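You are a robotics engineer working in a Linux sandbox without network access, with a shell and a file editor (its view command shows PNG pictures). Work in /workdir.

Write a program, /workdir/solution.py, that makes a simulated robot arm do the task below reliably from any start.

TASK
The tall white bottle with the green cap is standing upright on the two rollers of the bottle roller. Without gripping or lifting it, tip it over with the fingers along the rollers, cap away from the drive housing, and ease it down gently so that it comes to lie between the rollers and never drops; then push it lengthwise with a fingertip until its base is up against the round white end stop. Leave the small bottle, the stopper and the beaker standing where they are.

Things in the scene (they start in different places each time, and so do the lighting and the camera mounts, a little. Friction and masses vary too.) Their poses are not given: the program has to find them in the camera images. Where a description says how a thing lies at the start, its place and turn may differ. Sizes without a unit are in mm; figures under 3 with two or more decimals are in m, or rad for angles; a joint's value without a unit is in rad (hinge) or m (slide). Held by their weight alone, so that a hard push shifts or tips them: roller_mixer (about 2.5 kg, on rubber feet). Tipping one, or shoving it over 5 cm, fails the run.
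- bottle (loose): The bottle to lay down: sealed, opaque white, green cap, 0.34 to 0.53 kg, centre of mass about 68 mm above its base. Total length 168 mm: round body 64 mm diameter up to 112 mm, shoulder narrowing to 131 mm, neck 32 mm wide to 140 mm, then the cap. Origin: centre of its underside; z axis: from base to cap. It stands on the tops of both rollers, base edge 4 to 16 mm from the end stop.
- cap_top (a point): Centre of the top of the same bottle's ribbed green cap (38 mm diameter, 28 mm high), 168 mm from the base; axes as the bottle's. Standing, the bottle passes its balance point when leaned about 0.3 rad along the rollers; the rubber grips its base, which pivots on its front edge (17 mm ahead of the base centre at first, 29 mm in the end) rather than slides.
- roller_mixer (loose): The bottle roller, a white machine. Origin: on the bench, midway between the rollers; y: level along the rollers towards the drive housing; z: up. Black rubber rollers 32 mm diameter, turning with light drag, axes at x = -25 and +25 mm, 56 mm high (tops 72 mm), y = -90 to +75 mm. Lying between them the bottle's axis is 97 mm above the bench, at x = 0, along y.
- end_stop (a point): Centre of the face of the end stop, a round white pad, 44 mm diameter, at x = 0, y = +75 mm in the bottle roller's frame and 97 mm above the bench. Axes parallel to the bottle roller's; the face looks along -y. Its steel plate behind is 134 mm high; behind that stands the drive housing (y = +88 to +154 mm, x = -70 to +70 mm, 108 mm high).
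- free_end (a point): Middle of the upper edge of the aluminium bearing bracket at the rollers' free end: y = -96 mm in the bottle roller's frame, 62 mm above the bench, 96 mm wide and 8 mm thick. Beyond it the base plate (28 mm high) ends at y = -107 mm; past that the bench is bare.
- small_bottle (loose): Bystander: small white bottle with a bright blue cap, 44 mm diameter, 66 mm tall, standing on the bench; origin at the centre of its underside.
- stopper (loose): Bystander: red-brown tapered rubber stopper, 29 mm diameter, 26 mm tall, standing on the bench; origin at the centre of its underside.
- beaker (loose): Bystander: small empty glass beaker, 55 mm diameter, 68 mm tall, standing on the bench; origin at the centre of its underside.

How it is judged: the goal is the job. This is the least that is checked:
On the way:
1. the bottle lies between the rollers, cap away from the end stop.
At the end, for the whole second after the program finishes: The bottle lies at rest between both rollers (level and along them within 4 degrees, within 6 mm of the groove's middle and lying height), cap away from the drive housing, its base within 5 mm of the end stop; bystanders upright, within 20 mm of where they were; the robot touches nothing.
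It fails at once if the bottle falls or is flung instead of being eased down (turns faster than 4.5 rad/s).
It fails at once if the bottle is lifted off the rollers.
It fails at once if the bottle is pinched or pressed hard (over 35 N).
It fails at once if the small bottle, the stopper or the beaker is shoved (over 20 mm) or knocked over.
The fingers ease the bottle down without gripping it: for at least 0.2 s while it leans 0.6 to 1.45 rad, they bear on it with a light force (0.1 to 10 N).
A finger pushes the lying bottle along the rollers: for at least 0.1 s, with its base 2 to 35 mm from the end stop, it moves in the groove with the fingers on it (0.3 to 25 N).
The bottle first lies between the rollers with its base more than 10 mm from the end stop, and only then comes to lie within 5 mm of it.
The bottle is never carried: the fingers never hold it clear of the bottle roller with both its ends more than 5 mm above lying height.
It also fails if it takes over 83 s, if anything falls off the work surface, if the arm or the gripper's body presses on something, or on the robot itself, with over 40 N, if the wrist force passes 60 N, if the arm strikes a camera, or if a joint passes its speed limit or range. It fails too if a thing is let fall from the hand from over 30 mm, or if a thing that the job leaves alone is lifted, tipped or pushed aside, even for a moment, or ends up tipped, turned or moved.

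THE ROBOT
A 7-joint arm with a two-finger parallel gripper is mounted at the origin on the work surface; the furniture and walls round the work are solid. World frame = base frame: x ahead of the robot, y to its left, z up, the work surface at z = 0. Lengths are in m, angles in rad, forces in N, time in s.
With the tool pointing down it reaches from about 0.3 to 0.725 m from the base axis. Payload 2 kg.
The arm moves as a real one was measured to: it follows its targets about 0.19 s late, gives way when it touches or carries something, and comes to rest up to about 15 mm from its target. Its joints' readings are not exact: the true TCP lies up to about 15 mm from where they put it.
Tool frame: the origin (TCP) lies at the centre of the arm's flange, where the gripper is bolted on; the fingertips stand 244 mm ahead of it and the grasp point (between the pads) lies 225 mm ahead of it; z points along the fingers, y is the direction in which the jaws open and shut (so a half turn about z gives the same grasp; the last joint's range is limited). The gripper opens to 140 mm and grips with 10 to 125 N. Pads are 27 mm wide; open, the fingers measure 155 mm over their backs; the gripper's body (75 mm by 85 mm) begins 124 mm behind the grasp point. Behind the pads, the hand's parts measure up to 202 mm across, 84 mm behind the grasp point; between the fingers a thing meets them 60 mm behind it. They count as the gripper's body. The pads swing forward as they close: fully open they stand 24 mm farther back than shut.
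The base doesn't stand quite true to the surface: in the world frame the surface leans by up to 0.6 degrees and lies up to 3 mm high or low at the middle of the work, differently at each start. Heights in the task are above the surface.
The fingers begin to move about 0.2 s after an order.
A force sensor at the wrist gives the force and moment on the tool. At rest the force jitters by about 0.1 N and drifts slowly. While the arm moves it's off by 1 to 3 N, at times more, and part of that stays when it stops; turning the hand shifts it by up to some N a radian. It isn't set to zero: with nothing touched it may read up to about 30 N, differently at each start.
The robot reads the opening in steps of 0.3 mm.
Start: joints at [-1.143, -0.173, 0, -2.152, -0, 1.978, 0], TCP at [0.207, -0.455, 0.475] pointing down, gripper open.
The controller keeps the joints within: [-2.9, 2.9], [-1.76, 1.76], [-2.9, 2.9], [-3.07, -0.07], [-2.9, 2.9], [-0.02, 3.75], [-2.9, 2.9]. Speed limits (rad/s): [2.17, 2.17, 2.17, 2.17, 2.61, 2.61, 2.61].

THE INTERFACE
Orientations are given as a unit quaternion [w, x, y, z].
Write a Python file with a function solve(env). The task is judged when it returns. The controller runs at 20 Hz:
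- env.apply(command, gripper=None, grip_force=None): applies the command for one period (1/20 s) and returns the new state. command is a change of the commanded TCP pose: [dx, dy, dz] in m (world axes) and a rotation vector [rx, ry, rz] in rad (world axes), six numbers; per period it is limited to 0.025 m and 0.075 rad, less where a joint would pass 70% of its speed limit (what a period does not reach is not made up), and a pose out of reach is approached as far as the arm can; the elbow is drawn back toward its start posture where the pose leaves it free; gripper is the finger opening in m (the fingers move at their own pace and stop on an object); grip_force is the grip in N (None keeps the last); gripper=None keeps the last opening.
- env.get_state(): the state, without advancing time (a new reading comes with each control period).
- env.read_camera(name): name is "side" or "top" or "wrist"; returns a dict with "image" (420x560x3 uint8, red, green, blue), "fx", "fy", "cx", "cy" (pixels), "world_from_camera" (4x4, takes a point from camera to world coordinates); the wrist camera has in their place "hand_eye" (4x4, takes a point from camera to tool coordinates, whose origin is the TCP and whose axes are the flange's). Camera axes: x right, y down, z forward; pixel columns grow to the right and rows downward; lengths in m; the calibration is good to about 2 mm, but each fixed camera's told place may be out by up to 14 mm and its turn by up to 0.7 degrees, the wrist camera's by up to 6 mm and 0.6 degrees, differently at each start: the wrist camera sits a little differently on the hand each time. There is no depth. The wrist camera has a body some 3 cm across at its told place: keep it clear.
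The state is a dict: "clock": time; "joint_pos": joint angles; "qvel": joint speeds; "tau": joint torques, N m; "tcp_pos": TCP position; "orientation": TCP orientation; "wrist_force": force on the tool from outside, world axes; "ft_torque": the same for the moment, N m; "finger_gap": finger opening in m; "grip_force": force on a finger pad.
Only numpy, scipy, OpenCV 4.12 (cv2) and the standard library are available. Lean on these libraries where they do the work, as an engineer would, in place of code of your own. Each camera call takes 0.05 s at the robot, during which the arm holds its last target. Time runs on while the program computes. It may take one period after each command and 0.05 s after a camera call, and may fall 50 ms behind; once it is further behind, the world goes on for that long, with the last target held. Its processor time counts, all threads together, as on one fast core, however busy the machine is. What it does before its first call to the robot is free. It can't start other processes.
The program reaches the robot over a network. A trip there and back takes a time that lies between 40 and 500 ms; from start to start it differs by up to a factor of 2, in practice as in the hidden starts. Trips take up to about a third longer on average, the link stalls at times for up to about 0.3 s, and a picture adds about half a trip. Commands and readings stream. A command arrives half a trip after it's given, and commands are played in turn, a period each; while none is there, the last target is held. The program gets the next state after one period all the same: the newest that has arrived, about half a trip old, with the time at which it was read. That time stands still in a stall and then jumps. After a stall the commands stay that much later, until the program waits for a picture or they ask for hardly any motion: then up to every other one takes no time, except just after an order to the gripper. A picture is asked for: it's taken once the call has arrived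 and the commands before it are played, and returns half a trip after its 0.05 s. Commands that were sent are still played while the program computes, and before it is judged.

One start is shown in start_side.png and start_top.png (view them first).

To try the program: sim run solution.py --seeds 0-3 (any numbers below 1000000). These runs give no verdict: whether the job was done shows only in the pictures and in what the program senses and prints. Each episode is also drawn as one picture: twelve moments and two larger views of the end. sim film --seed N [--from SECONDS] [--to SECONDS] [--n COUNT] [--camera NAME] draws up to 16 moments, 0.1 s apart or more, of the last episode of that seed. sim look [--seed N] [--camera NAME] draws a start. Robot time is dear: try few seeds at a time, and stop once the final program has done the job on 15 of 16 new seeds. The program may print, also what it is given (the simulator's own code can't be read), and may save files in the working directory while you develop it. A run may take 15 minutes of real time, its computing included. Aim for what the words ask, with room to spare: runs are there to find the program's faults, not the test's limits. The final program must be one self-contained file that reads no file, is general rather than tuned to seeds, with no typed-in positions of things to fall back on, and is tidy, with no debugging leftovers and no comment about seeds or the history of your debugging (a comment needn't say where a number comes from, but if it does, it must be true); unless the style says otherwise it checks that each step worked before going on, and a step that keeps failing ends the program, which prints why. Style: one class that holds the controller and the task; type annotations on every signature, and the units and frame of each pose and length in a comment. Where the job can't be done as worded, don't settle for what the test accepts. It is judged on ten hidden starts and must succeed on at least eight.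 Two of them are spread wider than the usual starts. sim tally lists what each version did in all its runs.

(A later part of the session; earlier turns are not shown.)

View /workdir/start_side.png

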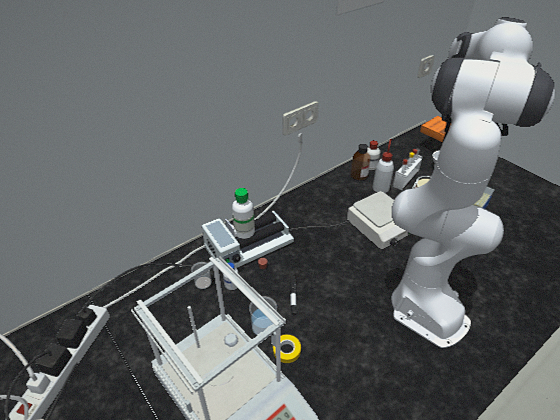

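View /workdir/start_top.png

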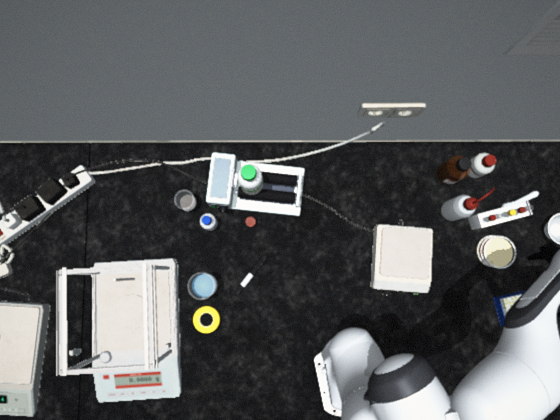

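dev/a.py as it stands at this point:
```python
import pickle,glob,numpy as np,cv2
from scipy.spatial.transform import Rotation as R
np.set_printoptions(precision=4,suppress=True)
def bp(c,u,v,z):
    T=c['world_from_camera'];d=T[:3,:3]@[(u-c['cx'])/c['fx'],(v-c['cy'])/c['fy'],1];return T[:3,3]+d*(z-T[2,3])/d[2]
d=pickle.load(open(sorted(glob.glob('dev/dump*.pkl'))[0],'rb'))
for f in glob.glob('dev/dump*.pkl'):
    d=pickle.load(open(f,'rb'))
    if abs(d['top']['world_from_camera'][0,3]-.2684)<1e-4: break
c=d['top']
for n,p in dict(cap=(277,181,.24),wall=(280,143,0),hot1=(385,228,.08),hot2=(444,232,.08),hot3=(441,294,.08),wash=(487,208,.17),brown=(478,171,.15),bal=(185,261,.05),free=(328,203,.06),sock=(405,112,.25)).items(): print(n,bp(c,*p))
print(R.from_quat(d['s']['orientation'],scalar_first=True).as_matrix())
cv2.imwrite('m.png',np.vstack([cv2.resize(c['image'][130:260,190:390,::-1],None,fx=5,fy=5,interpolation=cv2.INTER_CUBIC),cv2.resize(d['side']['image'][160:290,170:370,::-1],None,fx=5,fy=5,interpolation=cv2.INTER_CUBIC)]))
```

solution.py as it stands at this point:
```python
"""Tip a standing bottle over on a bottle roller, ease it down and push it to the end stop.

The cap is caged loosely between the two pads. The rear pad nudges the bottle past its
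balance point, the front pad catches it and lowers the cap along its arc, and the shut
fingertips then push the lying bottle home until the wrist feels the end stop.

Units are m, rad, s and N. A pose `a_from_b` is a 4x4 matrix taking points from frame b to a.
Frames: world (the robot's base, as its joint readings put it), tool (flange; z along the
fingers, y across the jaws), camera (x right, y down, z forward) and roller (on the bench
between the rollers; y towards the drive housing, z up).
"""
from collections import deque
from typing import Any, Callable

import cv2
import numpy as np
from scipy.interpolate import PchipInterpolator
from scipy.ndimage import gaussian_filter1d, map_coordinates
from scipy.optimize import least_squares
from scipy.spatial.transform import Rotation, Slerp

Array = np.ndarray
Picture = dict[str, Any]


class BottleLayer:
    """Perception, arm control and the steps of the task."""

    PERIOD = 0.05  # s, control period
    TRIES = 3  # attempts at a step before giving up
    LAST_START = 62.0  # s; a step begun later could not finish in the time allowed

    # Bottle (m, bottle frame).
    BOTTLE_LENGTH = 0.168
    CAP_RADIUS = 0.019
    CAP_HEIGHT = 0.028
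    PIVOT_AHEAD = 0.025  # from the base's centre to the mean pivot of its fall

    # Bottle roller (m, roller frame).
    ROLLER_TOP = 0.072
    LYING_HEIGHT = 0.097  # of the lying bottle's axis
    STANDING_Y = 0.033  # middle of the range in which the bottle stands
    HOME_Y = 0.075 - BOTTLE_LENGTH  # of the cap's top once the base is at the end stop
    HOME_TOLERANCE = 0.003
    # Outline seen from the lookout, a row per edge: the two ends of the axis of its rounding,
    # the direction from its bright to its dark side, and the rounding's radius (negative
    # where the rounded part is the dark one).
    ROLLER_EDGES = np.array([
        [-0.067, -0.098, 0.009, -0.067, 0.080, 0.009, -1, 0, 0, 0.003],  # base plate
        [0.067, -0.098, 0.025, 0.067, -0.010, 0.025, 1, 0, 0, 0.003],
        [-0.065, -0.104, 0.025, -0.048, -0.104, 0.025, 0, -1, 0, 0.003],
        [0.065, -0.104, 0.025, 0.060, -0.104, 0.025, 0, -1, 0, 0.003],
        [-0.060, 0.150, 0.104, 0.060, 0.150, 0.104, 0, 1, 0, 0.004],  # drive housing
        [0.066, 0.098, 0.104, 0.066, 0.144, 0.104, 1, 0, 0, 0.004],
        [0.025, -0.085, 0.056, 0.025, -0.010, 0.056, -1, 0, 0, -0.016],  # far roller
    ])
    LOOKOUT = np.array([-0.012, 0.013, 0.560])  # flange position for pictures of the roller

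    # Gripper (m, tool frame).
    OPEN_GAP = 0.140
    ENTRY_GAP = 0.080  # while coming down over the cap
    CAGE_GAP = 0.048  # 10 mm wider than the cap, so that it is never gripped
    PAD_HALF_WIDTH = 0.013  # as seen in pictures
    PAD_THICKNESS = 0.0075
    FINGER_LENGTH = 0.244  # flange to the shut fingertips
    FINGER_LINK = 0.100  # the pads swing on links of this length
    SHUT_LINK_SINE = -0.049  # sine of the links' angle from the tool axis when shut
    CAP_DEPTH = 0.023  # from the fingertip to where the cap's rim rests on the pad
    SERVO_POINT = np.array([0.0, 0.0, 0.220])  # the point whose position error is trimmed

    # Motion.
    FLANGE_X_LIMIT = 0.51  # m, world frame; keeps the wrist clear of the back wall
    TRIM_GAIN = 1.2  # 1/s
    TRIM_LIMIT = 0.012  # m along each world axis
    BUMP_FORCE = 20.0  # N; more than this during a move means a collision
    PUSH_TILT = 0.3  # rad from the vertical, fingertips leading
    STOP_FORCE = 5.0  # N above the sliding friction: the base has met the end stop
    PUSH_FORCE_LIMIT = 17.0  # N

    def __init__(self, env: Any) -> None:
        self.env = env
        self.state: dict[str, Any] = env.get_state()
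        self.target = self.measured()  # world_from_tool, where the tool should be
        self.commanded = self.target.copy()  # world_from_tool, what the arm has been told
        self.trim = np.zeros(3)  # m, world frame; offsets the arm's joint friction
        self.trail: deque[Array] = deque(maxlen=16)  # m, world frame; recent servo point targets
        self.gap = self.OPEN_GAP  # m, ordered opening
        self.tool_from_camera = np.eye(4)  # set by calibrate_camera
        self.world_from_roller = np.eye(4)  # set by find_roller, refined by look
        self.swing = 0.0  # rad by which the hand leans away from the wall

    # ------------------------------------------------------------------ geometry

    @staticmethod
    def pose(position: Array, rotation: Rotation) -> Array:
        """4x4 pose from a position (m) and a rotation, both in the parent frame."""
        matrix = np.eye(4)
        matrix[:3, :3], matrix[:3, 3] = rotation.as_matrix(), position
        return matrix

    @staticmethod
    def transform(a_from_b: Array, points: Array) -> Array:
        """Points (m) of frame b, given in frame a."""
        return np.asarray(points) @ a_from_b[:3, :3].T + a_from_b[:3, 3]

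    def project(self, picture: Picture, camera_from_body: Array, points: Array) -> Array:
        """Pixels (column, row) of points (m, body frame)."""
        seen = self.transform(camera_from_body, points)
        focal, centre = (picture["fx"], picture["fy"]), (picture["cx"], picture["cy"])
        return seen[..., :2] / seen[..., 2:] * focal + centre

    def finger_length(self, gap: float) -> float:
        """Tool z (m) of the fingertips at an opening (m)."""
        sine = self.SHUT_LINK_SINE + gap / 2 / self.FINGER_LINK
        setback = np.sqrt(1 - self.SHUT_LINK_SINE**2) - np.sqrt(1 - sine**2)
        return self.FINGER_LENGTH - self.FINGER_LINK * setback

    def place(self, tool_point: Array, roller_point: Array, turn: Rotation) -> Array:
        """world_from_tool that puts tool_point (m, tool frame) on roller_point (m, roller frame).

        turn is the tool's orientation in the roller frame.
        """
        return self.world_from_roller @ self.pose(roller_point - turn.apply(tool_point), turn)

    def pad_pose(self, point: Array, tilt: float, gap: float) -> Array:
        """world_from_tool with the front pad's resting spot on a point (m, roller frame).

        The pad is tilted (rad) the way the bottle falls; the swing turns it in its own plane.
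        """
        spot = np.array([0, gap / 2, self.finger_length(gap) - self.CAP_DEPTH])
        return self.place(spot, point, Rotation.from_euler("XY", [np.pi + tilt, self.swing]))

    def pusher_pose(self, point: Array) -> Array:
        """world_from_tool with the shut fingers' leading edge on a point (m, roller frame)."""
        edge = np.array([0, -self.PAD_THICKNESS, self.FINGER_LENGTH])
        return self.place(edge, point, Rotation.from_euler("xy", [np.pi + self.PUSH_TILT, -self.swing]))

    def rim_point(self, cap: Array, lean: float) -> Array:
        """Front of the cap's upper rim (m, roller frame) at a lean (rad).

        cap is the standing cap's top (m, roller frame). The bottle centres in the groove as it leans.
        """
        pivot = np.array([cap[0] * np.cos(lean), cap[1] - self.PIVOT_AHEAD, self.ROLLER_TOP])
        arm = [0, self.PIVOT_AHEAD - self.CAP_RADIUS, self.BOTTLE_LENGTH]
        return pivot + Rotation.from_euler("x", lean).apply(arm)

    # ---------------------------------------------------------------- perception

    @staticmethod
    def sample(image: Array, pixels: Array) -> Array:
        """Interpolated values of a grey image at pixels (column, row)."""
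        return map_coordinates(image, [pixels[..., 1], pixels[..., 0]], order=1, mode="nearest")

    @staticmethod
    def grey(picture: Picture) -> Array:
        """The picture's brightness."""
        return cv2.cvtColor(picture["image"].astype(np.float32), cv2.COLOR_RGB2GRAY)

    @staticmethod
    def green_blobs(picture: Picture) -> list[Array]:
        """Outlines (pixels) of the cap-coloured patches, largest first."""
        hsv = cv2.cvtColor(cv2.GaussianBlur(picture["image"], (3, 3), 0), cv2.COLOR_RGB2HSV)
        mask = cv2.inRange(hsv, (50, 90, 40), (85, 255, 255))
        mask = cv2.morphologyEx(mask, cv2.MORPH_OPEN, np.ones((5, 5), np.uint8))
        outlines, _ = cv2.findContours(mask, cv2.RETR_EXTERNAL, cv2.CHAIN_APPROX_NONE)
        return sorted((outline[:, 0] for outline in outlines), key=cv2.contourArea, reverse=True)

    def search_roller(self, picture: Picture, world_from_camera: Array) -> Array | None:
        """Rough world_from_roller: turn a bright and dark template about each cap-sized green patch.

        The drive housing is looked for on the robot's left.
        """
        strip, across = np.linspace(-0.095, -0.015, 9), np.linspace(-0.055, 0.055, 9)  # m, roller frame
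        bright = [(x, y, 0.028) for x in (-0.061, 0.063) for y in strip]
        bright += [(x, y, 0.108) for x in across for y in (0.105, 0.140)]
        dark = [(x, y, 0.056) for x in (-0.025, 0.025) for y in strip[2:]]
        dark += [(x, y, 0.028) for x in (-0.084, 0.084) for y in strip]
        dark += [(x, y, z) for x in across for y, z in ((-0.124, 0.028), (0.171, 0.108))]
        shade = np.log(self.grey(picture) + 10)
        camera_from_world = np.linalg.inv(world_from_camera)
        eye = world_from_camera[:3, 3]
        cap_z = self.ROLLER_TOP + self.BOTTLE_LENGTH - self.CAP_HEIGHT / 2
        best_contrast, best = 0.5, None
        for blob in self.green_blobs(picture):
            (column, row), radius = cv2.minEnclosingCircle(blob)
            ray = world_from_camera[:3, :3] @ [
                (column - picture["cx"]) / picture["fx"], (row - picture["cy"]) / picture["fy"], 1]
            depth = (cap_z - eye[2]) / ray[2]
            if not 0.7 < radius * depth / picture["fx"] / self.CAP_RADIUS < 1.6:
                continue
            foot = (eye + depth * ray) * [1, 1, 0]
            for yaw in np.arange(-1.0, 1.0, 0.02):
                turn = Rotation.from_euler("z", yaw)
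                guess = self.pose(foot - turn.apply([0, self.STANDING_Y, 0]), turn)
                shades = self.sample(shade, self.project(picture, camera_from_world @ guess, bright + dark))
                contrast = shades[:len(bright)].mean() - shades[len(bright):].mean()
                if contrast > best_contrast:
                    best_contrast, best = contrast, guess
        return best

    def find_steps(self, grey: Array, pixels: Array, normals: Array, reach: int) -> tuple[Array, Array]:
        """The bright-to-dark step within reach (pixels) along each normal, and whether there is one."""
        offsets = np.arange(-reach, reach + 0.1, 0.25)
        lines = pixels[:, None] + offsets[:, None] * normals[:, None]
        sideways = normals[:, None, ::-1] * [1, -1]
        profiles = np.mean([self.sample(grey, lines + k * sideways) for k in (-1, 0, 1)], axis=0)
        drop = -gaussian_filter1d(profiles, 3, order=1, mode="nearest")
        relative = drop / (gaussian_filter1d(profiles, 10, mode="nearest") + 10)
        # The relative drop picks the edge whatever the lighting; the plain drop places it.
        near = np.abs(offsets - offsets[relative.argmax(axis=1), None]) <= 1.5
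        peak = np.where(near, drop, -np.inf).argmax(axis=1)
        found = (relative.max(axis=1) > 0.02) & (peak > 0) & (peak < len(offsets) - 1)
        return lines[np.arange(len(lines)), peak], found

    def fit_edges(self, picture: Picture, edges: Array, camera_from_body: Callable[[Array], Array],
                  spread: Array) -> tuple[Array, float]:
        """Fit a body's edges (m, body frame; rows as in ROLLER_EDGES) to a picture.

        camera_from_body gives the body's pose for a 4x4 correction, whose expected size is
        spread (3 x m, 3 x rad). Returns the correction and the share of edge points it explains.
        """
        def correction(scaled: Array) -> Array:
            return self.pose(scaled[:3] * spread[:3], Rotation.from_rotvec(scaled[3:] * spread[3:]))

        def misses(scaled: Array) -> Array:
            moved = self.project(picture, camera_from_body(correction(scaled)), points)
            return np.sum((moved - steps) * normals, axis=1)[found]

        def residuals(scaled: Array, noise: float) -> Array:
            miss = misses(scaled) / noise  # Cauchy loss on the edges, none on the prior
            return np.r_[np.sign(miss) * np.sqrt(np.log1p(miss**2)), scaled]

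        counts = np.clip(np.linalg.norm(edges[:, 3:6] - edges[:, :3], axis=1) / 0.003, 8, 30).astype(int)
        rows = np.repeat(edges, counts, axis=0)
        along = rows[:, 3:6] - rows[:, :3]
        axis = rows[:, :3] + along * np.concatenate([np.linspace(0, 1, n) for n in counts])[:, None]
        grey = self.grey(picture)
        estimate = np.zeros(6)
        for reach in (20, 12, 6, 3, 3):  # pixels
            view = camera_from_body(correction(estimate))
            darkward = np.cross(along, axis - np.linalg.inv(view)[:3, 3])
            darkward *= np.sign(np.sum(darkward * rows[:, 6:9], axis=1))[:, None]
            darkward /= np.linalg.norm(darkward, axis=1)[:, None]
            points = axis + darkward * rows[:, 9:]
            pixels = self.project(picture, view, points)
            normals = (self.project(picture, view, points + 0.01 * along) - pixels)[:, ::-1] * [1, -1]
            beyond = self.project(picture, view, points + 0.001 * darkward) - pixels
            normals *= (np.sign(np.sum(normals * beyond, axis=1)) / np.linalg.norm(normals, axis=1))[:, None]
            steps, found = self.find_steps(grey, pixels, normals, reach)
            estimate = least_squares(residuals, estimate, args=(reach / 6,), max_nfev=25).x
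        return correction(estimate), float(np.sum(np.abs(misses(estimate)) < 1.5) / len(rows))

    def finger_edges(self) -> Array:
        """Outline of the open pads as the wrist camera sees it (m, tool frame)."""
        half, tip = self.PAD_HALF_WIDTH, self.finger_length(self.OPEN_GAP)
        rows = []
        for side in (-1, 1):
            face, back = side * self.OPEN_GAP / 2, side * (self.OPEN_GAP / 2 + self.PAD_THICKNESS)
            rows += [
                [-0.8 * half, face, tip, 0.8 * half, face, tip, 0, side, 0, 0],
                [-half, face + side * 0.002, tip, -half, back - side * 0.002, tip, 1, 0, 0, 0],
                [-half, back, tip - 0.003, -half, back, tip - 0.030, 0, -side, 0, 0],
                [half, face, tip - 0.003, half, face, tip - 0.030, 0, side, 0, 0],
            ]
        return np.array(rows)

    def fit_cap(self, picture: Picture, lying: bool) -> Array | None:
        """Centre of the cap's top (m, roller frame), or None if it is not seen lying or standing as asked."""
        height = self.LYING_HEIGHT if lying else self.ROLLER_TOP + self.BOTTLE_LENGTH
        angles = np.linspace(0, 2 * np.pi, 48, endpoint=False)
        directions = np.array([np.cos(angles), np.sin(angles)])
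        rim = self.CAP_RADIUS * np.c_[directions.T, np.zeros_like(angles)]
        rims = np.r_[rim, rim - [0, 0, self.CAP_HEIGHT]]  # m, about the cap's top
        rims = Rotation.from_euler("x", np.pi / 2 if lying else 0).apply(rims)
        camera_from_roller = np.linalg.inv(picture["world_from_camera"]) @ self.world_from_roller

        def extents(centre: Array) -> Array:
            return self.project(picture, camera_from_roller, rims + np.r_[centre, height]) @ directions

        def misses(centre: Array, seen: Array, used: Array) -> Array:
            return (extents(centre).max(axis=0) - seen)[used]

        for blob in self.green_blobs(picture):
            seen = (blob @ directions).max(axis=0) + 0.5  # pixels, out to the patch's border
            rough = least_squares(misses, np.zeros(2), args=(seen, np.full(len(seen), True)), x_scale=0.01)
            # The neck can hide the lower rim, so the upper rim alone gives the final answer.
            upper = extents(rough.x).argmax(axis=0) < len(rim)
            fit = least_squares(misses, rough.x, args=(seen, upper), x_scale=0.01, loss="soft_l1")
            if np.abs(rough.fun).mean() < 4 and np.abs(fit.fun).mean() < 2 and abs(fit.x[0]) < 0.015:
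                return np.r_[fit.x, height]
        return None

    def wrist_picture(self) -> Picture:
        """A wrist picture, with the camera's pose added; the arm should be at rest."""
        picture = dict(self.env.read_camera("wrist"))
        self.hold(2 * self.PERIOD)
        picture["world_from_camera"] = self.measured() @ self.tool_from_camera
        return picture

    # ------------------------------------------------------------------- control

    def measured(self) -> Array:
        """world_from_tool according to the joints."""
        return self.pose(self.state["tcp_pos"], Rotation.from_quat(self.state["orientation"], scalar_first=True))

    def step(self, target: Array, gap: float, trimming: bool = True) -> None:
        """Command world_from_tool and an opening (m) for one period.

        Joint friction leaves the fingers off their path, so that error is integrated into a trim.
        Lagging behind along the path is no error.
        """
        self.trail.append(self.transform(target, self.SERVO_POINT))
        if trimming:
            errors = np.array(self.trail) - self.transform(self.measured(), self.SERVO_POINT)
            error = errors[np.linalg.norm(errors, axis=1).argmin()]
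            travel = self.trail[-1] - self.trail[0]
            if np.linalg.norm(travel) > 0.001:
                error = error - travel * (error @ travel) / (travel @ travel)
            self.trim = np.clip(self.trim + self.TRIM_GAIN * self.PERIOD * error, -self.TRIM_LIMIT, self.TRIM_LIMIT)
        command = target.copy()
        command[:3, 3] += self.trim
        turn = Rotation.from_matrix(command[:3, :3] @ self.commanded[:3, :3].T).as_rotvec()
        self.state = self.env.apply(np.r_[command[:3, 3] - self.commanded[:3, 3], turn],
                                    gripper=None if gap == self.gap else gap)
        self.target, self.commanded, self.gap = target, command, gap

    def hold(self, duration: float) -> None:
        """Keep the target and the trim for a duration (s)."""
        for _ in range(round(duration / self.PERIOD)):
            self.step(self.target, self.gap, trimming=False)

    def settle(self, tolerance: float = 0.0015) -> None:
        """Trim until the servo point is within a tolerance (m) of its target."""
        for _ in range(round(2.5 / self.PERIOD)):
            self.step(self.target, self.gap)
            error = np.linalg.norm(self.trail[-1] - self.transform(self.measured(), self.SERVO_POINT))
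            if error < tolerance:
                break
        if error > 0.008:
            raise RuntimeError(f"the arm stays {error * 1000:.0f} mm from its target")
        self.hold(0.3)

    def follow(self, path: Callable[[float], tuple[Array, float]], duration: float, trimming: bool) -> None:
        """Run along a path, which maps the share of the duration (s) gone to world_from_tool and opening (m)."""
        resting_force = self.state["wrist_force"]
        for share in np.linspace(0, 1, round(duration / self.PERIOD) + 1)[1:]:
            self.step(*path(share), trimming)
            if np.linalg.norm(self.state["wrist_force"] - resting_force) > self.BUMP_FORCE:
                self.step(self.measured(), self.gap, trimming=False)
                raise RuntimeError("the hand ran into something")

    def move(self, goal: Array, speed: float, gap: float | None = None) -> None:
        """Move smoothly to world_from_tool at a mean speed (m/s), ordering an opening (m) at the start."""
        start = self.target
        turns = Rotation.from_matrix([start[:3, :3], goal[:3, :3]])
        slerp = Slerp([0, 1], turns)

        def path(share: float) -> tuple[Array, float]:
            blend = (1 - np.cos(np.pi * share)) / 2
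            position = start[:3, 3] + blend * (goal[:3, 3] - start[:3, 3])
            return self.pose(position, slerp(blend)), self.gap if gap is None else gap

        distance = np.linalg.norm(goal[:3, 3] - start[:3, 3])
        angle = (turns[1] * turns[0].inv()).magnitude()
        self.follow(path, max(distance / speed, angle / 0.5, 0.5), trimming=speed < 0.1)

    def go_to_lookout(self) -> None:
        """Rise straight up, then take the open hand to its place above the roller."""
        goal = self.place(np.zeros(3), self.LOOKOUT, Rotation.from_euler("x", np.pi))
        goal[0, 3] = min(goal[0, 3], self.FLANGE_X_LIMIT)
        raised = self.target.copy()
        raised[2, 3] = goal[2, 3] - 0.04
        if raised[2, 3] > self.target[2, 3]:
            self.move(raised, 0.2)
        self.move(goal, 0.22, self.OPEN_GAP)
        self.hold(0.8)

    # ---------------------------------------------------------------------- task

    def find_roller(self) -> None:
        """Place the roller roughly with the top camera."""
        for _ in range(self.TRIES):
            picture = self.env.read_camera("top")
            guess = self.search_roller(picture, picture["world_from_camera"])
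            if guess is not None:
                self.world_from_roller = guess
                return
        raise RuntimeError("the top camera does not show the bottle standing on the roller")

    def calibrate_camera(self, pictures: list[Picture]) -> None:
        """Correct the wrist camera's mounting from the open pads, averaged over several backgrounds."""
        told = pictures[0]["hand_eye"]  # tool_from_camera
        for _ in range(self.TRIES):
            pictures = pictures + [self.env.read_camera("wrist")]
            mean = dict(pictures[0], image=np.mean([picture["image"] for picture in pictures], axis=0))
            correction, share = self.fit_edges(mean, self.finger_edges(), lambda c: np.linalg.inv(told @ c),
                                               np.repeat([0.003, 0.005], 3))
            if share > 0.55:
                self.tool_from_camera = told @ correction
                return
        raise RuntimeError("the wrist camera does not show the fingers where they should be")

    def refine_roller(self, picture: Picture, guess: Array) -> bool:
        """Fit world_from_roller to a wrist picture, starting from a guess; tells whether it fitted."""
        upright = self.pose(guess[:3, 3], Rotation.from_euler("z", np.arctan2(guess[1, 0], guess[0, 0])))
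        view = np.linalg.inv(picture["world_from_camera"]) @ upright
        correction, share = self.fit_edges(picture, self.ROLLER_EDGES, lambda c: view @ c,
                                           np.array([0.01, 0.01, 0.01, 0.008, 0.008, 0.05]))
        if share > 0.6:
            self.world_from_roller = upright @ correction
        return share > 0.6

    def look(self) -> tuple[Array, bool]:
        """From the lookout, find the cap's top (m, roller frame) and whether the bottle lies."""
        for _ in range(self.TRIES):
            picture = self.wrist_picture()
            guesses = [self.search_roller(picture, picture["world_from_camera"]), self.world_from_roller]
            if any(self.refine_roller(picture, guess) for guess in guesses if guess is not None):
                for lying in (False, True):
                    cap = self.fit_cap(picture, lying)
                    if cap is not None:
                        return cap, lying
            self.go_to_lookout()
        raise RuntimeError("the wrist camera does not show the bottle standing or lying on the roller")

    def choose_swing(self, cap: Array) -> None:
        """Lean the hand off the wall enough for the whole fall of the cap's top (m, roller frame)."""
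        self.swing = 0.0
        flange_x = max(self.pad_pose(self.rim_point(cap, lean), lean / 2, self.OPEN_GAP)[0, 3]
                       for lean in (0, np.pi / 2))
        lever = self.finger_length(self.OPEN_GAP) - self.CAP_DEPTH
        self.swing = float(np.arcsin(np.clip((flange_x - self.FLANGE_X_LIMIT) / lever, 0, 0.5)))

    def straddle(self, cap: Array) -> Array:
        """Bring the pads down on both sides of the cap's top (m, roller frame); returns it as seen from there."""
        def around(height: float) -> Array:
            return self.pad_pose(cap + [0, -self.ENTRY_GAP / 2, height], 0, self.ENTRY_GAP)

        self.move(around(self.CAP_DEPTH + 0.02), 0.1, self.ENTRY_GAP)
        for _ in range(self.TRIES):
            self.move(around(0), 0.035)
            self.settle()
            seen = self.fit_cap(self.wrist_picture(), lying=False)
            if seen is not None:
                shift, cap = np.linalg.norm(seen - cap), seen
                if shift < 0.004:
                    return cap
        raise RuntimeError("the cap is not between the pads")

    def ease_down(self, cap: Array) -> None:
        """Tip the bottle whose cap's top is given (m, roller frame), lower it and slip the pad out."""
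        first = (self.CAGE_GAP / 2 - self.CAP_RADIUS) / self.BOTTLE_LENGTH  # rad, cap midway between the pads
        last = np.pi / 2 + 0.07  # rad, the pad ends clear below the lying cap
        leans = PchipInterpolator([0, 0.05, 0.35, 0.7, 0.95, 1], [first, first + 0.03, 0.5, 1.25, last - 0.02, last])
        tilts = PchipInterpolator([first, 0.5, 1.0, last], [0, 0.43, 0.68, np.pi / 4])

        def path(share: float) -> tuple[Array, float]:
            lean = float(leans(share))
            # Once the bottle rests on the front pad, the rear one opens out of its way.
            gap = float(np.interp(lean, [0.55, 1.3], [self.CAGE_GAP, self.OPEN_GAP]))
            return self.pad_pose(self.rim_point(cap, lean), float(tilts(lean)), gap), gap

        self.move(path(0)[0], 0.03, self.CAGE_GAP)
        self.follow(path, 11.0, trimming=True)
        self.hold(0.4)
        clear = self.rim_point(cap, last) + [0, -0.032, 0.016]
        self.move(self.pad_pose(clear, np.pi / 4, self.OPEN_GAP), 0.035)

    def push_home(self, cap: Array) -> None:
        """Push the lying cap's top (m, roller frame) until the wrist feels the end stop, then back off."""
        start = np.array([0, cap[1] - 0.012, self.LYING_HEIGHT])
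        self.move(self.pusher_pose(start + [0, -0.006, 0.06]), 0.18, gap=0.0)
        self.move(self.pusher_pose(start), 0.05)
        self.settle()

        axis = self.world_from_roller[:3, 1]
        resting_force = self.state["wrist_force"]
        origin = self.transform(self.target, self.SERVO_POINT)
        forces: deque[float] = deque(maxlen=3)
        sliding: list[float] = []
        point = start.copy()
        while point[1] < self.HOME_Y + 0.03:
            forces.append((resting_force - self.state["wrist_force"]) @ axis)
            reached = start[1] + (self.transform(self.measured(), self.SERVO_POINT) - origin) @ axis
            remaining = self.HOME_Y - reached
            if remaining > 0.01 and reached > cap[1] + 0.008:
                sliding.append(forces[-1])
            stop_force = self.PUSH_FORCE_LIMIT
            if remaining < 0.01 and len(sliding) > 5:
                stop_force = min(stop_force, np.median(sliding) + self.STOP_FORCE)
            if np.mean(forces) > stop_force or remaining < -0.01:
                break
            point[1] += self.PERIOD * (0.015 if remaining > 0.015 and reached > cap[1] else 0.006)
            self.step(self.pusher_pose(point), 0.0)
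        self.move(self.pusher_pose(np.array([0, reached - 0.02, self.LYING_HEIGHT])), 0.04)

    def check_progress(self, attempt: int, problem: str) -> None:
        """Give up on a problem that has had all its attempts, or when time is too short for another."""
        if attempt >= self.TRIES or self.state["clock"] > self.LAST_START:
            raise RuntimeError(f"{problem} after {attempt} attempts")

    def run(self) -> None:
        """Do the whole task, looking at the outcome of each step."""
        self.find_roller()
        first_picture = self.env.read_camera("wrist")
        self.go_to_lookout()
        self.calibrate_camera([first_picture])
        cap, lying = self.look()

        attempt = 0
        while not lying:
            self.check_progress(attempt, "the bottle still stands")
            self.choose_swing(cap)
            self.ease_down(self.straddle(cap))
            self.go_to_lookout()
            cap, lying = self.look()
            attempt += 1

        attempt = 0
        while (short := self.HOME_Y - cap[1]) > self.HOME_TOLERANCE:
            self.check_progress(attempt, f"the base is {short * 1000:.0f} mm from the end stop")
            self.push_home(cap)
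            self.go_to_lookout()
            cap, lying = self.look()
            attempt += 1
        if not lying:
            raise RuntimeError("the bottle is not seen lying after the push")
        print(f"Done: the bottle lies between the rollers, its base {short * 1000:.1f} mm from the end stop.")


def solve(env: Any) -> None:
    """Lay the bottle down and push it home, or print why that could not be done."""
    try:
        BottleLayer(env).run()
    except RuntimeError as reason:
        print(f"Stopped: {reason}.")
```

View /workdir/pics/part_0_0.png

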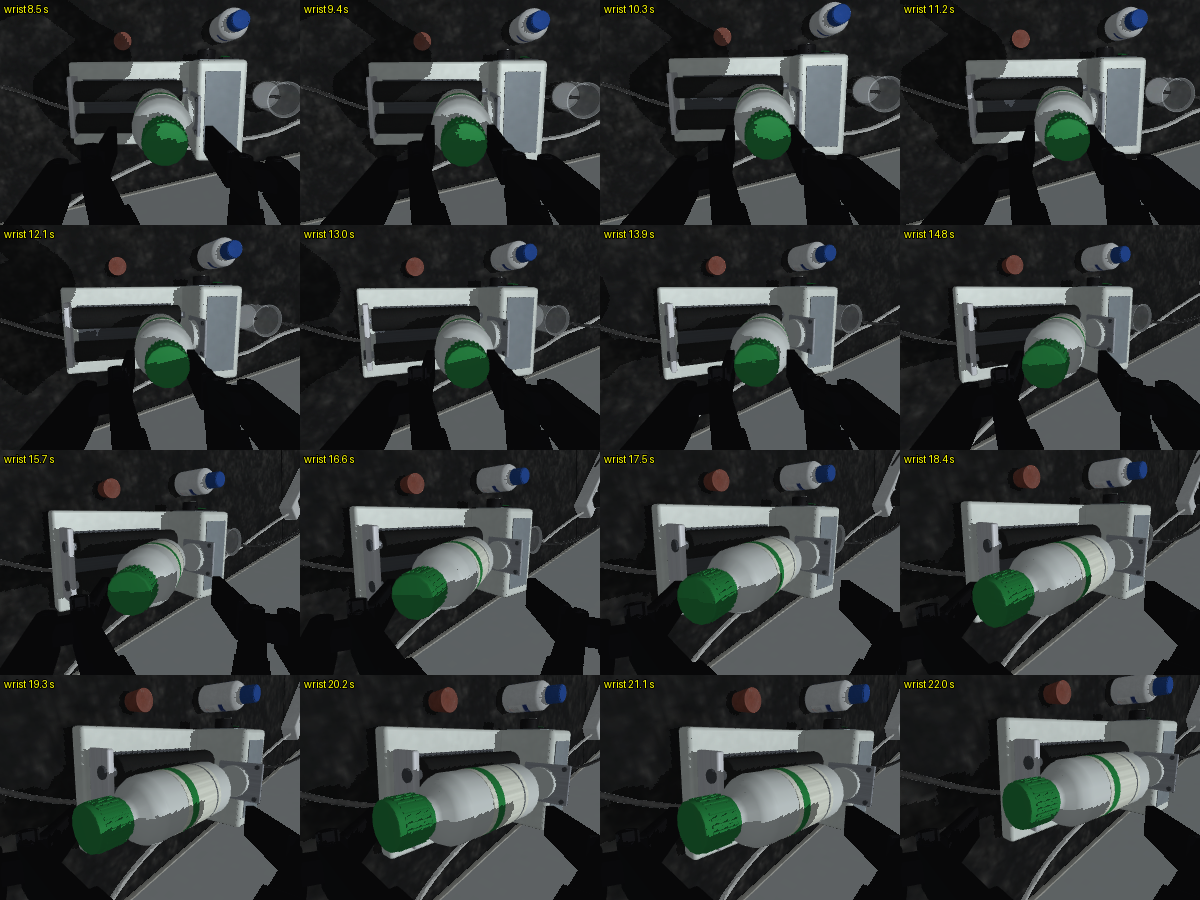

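```bash
cd /workdir; python3 - <<'E'
s=open('solution.py').read()
def rep(a,b):
    global s
    assert s.count(a)==1,a
    s=s.replace(a,b)
def between(a,b,new):
    global s
    i=s.index(a); j=s.index(b,i); s=s[:i]+new+s[j:]
between("        first = (self.CAGE_GAP","    def push_home",'''        # The lean (rad) is that of a bottle resting on the front pad. The path opens with a run-up
        # clear of the cap, in which the joints take up their friction, and ends below the lying cap.
        first, last = 0.05, np.pi / 2 + 0.07
        leans = PchipInterpolator([0, 0.04, 0.22, 0.44, 0.74, 0.95, 1],
                                  [first, first + 0.015, 0.2, 0.5, 1.25, last - 0.02, last])
        tilts = PchipInterpolator([first, 0.5, 1.0, last], [-0.08, 0.4, 0.68, np.pi / 4])  # rad

        def path(share: float) -> tuple[Array, float]:
            lean = float(leans(share))
            # The cage is narrow around the balance point; then the rear pad opens out of the way.
            gap = float(np.interp(lean, [0.17, 0.35, 0.55, 1.3],
                                  [self.ENTRY_GAP, self.CAGE_GAP, self.CAGE_GAP, self.OPEN_GAP]))
            return self.pad_pose(self.rim_point(cap, lean), float(tilts(lean)), gap), gap

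        self.move(path(0)[0], 0.03)
        self.follow(path, 14.0, trimming=True)
        self.hold(0.4)
        clear = self.rim_point(cap, last) + [0, -0.026, 0.030]  # m, roller frame
        self.move(self.pad_pose(clear, np.pi / 6, self.OPEN_GAP), 0.035)
        self.settle(0.004)

''')
rep("TRIM_GAIN = 1.2","TRIM_GAIN = 1.4")
rep("self.HOME_Y + 0.03:","self.HOME_Y + 0.045:  # the arm gives way, so the target runs ahead")
between("    def find_roller","    def calibrate_camera",'''    def find_roller(self, camera: str) -> None:
        """Place the roller roughly with the "top" or the "wrist" camera."""
        for _ in range(self.TRIES):
            picture = self.wrist_picture() if camera == "wrist" else self.env.read_camera(camera)
            guess = self.search_roller(picture)
            if guess is not None:
                self.world_from_roller = guess
                return
        raise RuntimeError(f"the {camera} camera does not show the bottle standing on the roller")

''')
rep("picture: Picture, world_from_camera: Array) -> Array | None:","picture: Picture) -> Array | None:")
rep("        camera_from_world = np.linalg.inv(world_from_camera)\n","        world_from_camera = picture[\"world_from_camera\"]\n        camera_from_world = np.linalg.inv(world_from_camera)\n")
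between("    def refine_roller","    def choose_swing",'''    def refine_roller(self, picture: Picture) -> bool:
        """Refine world_from_roller from a wrist picture; tells whether the outline fitted."""
        guess = self.world_from_roller
        upright = self.pose(guess[:3, 3], Rotation.from_euler("z", np.arctan2(guess[1, 0], guess[0, 0])))
        view = np.linalg.inv(picture["world_from_camera"]) @ upright
        correction, share = self.fit_edges(picture, self.ROLLER_EDGES, lambda c: view @ c,
                                           np.array([0.01, 0.01, 0.01, 0.008, 0.008, 0.05]))
        if share < self.FIT_SHARE:
            return False
        self.world_from_roller = upright @ correction
        return True

    def look(self) -> tuple[Array, bool]:
        """From the lookout, find the cap's top (m, roller frame) and whether the bottle lies."""
        for _ in range(self.TRIES):
            picture = self.wrist_picture()
            if self.refine_roller(picture):
                for lying in (False, True):
                    cap = self.fit_cap(picture, lying)
                    if cap is not None:
                        return cap, lying
            self.go_to_lookout()
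        raise RuntimeError("the wrist camera does not show the bottle standing or lying on the roller")

''')
rep("if share > 0.55:","if share >= self.FIT_SHARE:")
rep("    LAST_START","    FIT_SHARE = 0.45  # of its edge points that a fit must explain\n    LAST_START")
rep("""Returns the correction and the share of edge points it explains.
""","""Returns the correction and the share of edge points that it
        explains, taking the worst of the directions in which edges run.
""")
rep("""        return correction(estimate), float(np.sum(np.abs(misses(estimate)) < 1.5) / len(rows))
""","""        explained = found.copy()
        explained[found] = np.abs(misses(estimate)) < 1.5
        runs = np.abs(along).argmax(axis=1)
        return correction(estimate), min(explained[runs == run].mean() for run in set(runs))
""")
rep("        self.find_roller()\n","        self.find_roller(\"top\")\n")
rep("[first_picture])\n","[first_picture])\n        self.find_roller(\"wrist\")\n")
open('solution.py','w').write(s)
E
cat >> dev/tail.py <<'E'
_f=_B.follow
def _follow(s,path,d,trimming):
    n=len(s.log); _f(s,path,d,trimming)
    if d==14.0:
        E=[];G=[]
        for p,t,g,tr,st,M in s.log[n:]:
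            T=np.linalg.inv(M)@s.pose(st['tcp_pos'],Rotation.from_quat(st['orientation'],scalar_first=True)); w=[0,g/2,s.finger_length(g)-.023]
            E.append((s.transform(T,w)-s.transform(np.linalg.inv(M)@t,w))[0]*1e3); G.append((st['grip_force'],s.transform(T,w)[2]*1e3))
        E=np.array(E);G=np.array(G); k=np.nonzero(G[:,0]>.15)[0]
        print('  lateral err runup %.1f contact %.1f; pad force max %.1f; release z %.1f end z %.1f'%(abs(E[:65]).max(),abs(E[65:]).max(),G[:,0].max(),G[k[-1],1],G[-1,1]))
        p=s.wrist_picture(); c=s.fit_cap(p,True); print('  cap at end',None if c is None else (c*1e3).round(1),'pad',(s.transform(T,w)*1e3).round(1))
BottleLayer.follow=_follow
E
cat solution.py dev/tail.py > dev/run.py; for s in 38 34 17; do sim run dev/run.py --seeds $s; done
```

```text
seed 38: ran (53.59 s)
  peaks (forces smoothed over 0.04 s; joint_speed as a share of its limit): {'wrist_N': 10.45, 'joint_speed': 0.34}
  printed:
      edges 8 1.0 [-1.1 -2.9  1.3] [-0.2   0.05 -0.24]
      edges 7 1.0 [ 1.5 -1.2  2.7] [-1.56 -1.67 -1.52]
    look 4.4-4.6 (array([  2.7,  27.4, 240. ]), False)
    straddle 4.6-10.9 [  2.   31.3 240. ]
      lateral err runup 3.6 contact 6.5; pad force max 0.9; release z 77.3 end z 73.2
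      cap at end [ -11.4 -158.9   97. ] pad [   2.3 -160.9   73.2]
    ease_down 10.9-28.7 
      edges 7 0.75 [ 0.1 -0.4 -0.6] [-2.14 -1.24 -0.05]
    look 31.7-31.9 (array([-1.000e-01, -1.623e+02,  9.700e+01]), True)
    push_home 31.9-49.2 
      edges 7 0.91 [0.2 1.  0. ] [-1.88 -1.43  0.05]
    look 51.9-52.2 (array([ -0.5, -94.1,  97. ]), True)
    Done: the bottle lies between the rollers, its base 1.1 mm from the end stop.
    log 529_024 roller [ 0.53  -0.024  0.002] yaw 0.8 swing 4.3
seed 38 drawn, picture: /workdir/pics/film_6_38.png
1 run
seed 34: ran (49.74 s)
  peaks (forces smoothed over 0.04 s; joint_speed as a share of its limit): {'wrist_N': 7.92, 'joint_speed': 0.38}
  printed:
      edges 8 1.0 [ 2.9 -3.2  0.4] [-0.18 -0.17  0.05]
      edges 7 0.94 [ 4.7 -5.3 -2.7] [-0.61 -1.46  0.  ]
    look 5.3-5.6 (array([  1.5,  35.9, 240. ]), False)
    straddle 5.6-9.5 [ -1.   38.8 240. ]
      lateral err runup 6.6 contact 4.3; pad force max 0.7; release z 79.1 end z 70.0
      cap at end [ -11.3 -152.3   97. ] pad [  -0.5 -152.3   70. ]
    ease_down 9.5-27.6 
      edges 7 0.68 [ 0.2  0.7 -1.2] [-1.12 -0.96  0.05]
    look 30.6-31.0 (array([  -0.6, -153.7,   97. ]), True)
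    push_home 31.0-45.3 
      edges 7 0.83 [0.2 0.3 0.1] [-1.02 -1.16 -0.08]
    look 48.0-48.4 (array([  0.1, -94.6,  97. ]), True)
    Done: the bottle lies between the rollers, its base 1.6 mm from the end stop.
    log 522_165 roller [ 0.523  0.166 -0.004] yaw 1.1 swing 3.0
seed 34 drawn, picture: /workdir/pics/film_7_34.png
1 run
seed 17: ran (51.45 s)
  peaks (forces smoothed over 0.04 s; joint_speed as a share of its limit): {'wrist_N': 9.23, 'joint_speed': 0.36}
  printed:
      edges 8 1.0 [1.  2.1 5.2] [-0.4  -0.05 -0.37]
      edges 7 1.0 [ 4.8 -1.3 -0.6] [-1.11 -1.45 -2.46]
    look 4.6-4.8 (array([-2.00e-01,  2.91e+01,  2.40e+02]), False)
    straddle 4.8-9.9 [ -2.4  32.6 240. ]
      lateral err runup 4.1 contact 5.5; pad force max 0.8; release z 74.6 end z 71.1
      cap at end [ -12.7 -158.4   97. ] pad [   1.3 -159.    71.1]
    ease_down 9.9-27.6 
      edges 7 0.75 [-0.2  1.  -0. ] [-1.16 -0.99  0.18]
    look 30.5-31.0 (array([-1.000e-01, -1.597e+02,  9.700e+01]), True)
    push_home 31.0-46.9 
      edges 7 0.89 [0.1 0.  0.5] [-0.92 -1.52 -0.12]
    look 49.6-50.1 (array([  1. , -94.7,  97. ]), True)
    Done: the bottle lies between the rollers, its base 1.7 mm from the end stop.
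    log 529_027 roller [ 0.529  0.027 -0.   ] yaw -5.8 swing 5.0
seed 17 drawn, picture: /workdir/pics/film_8_17.png
1 run
```

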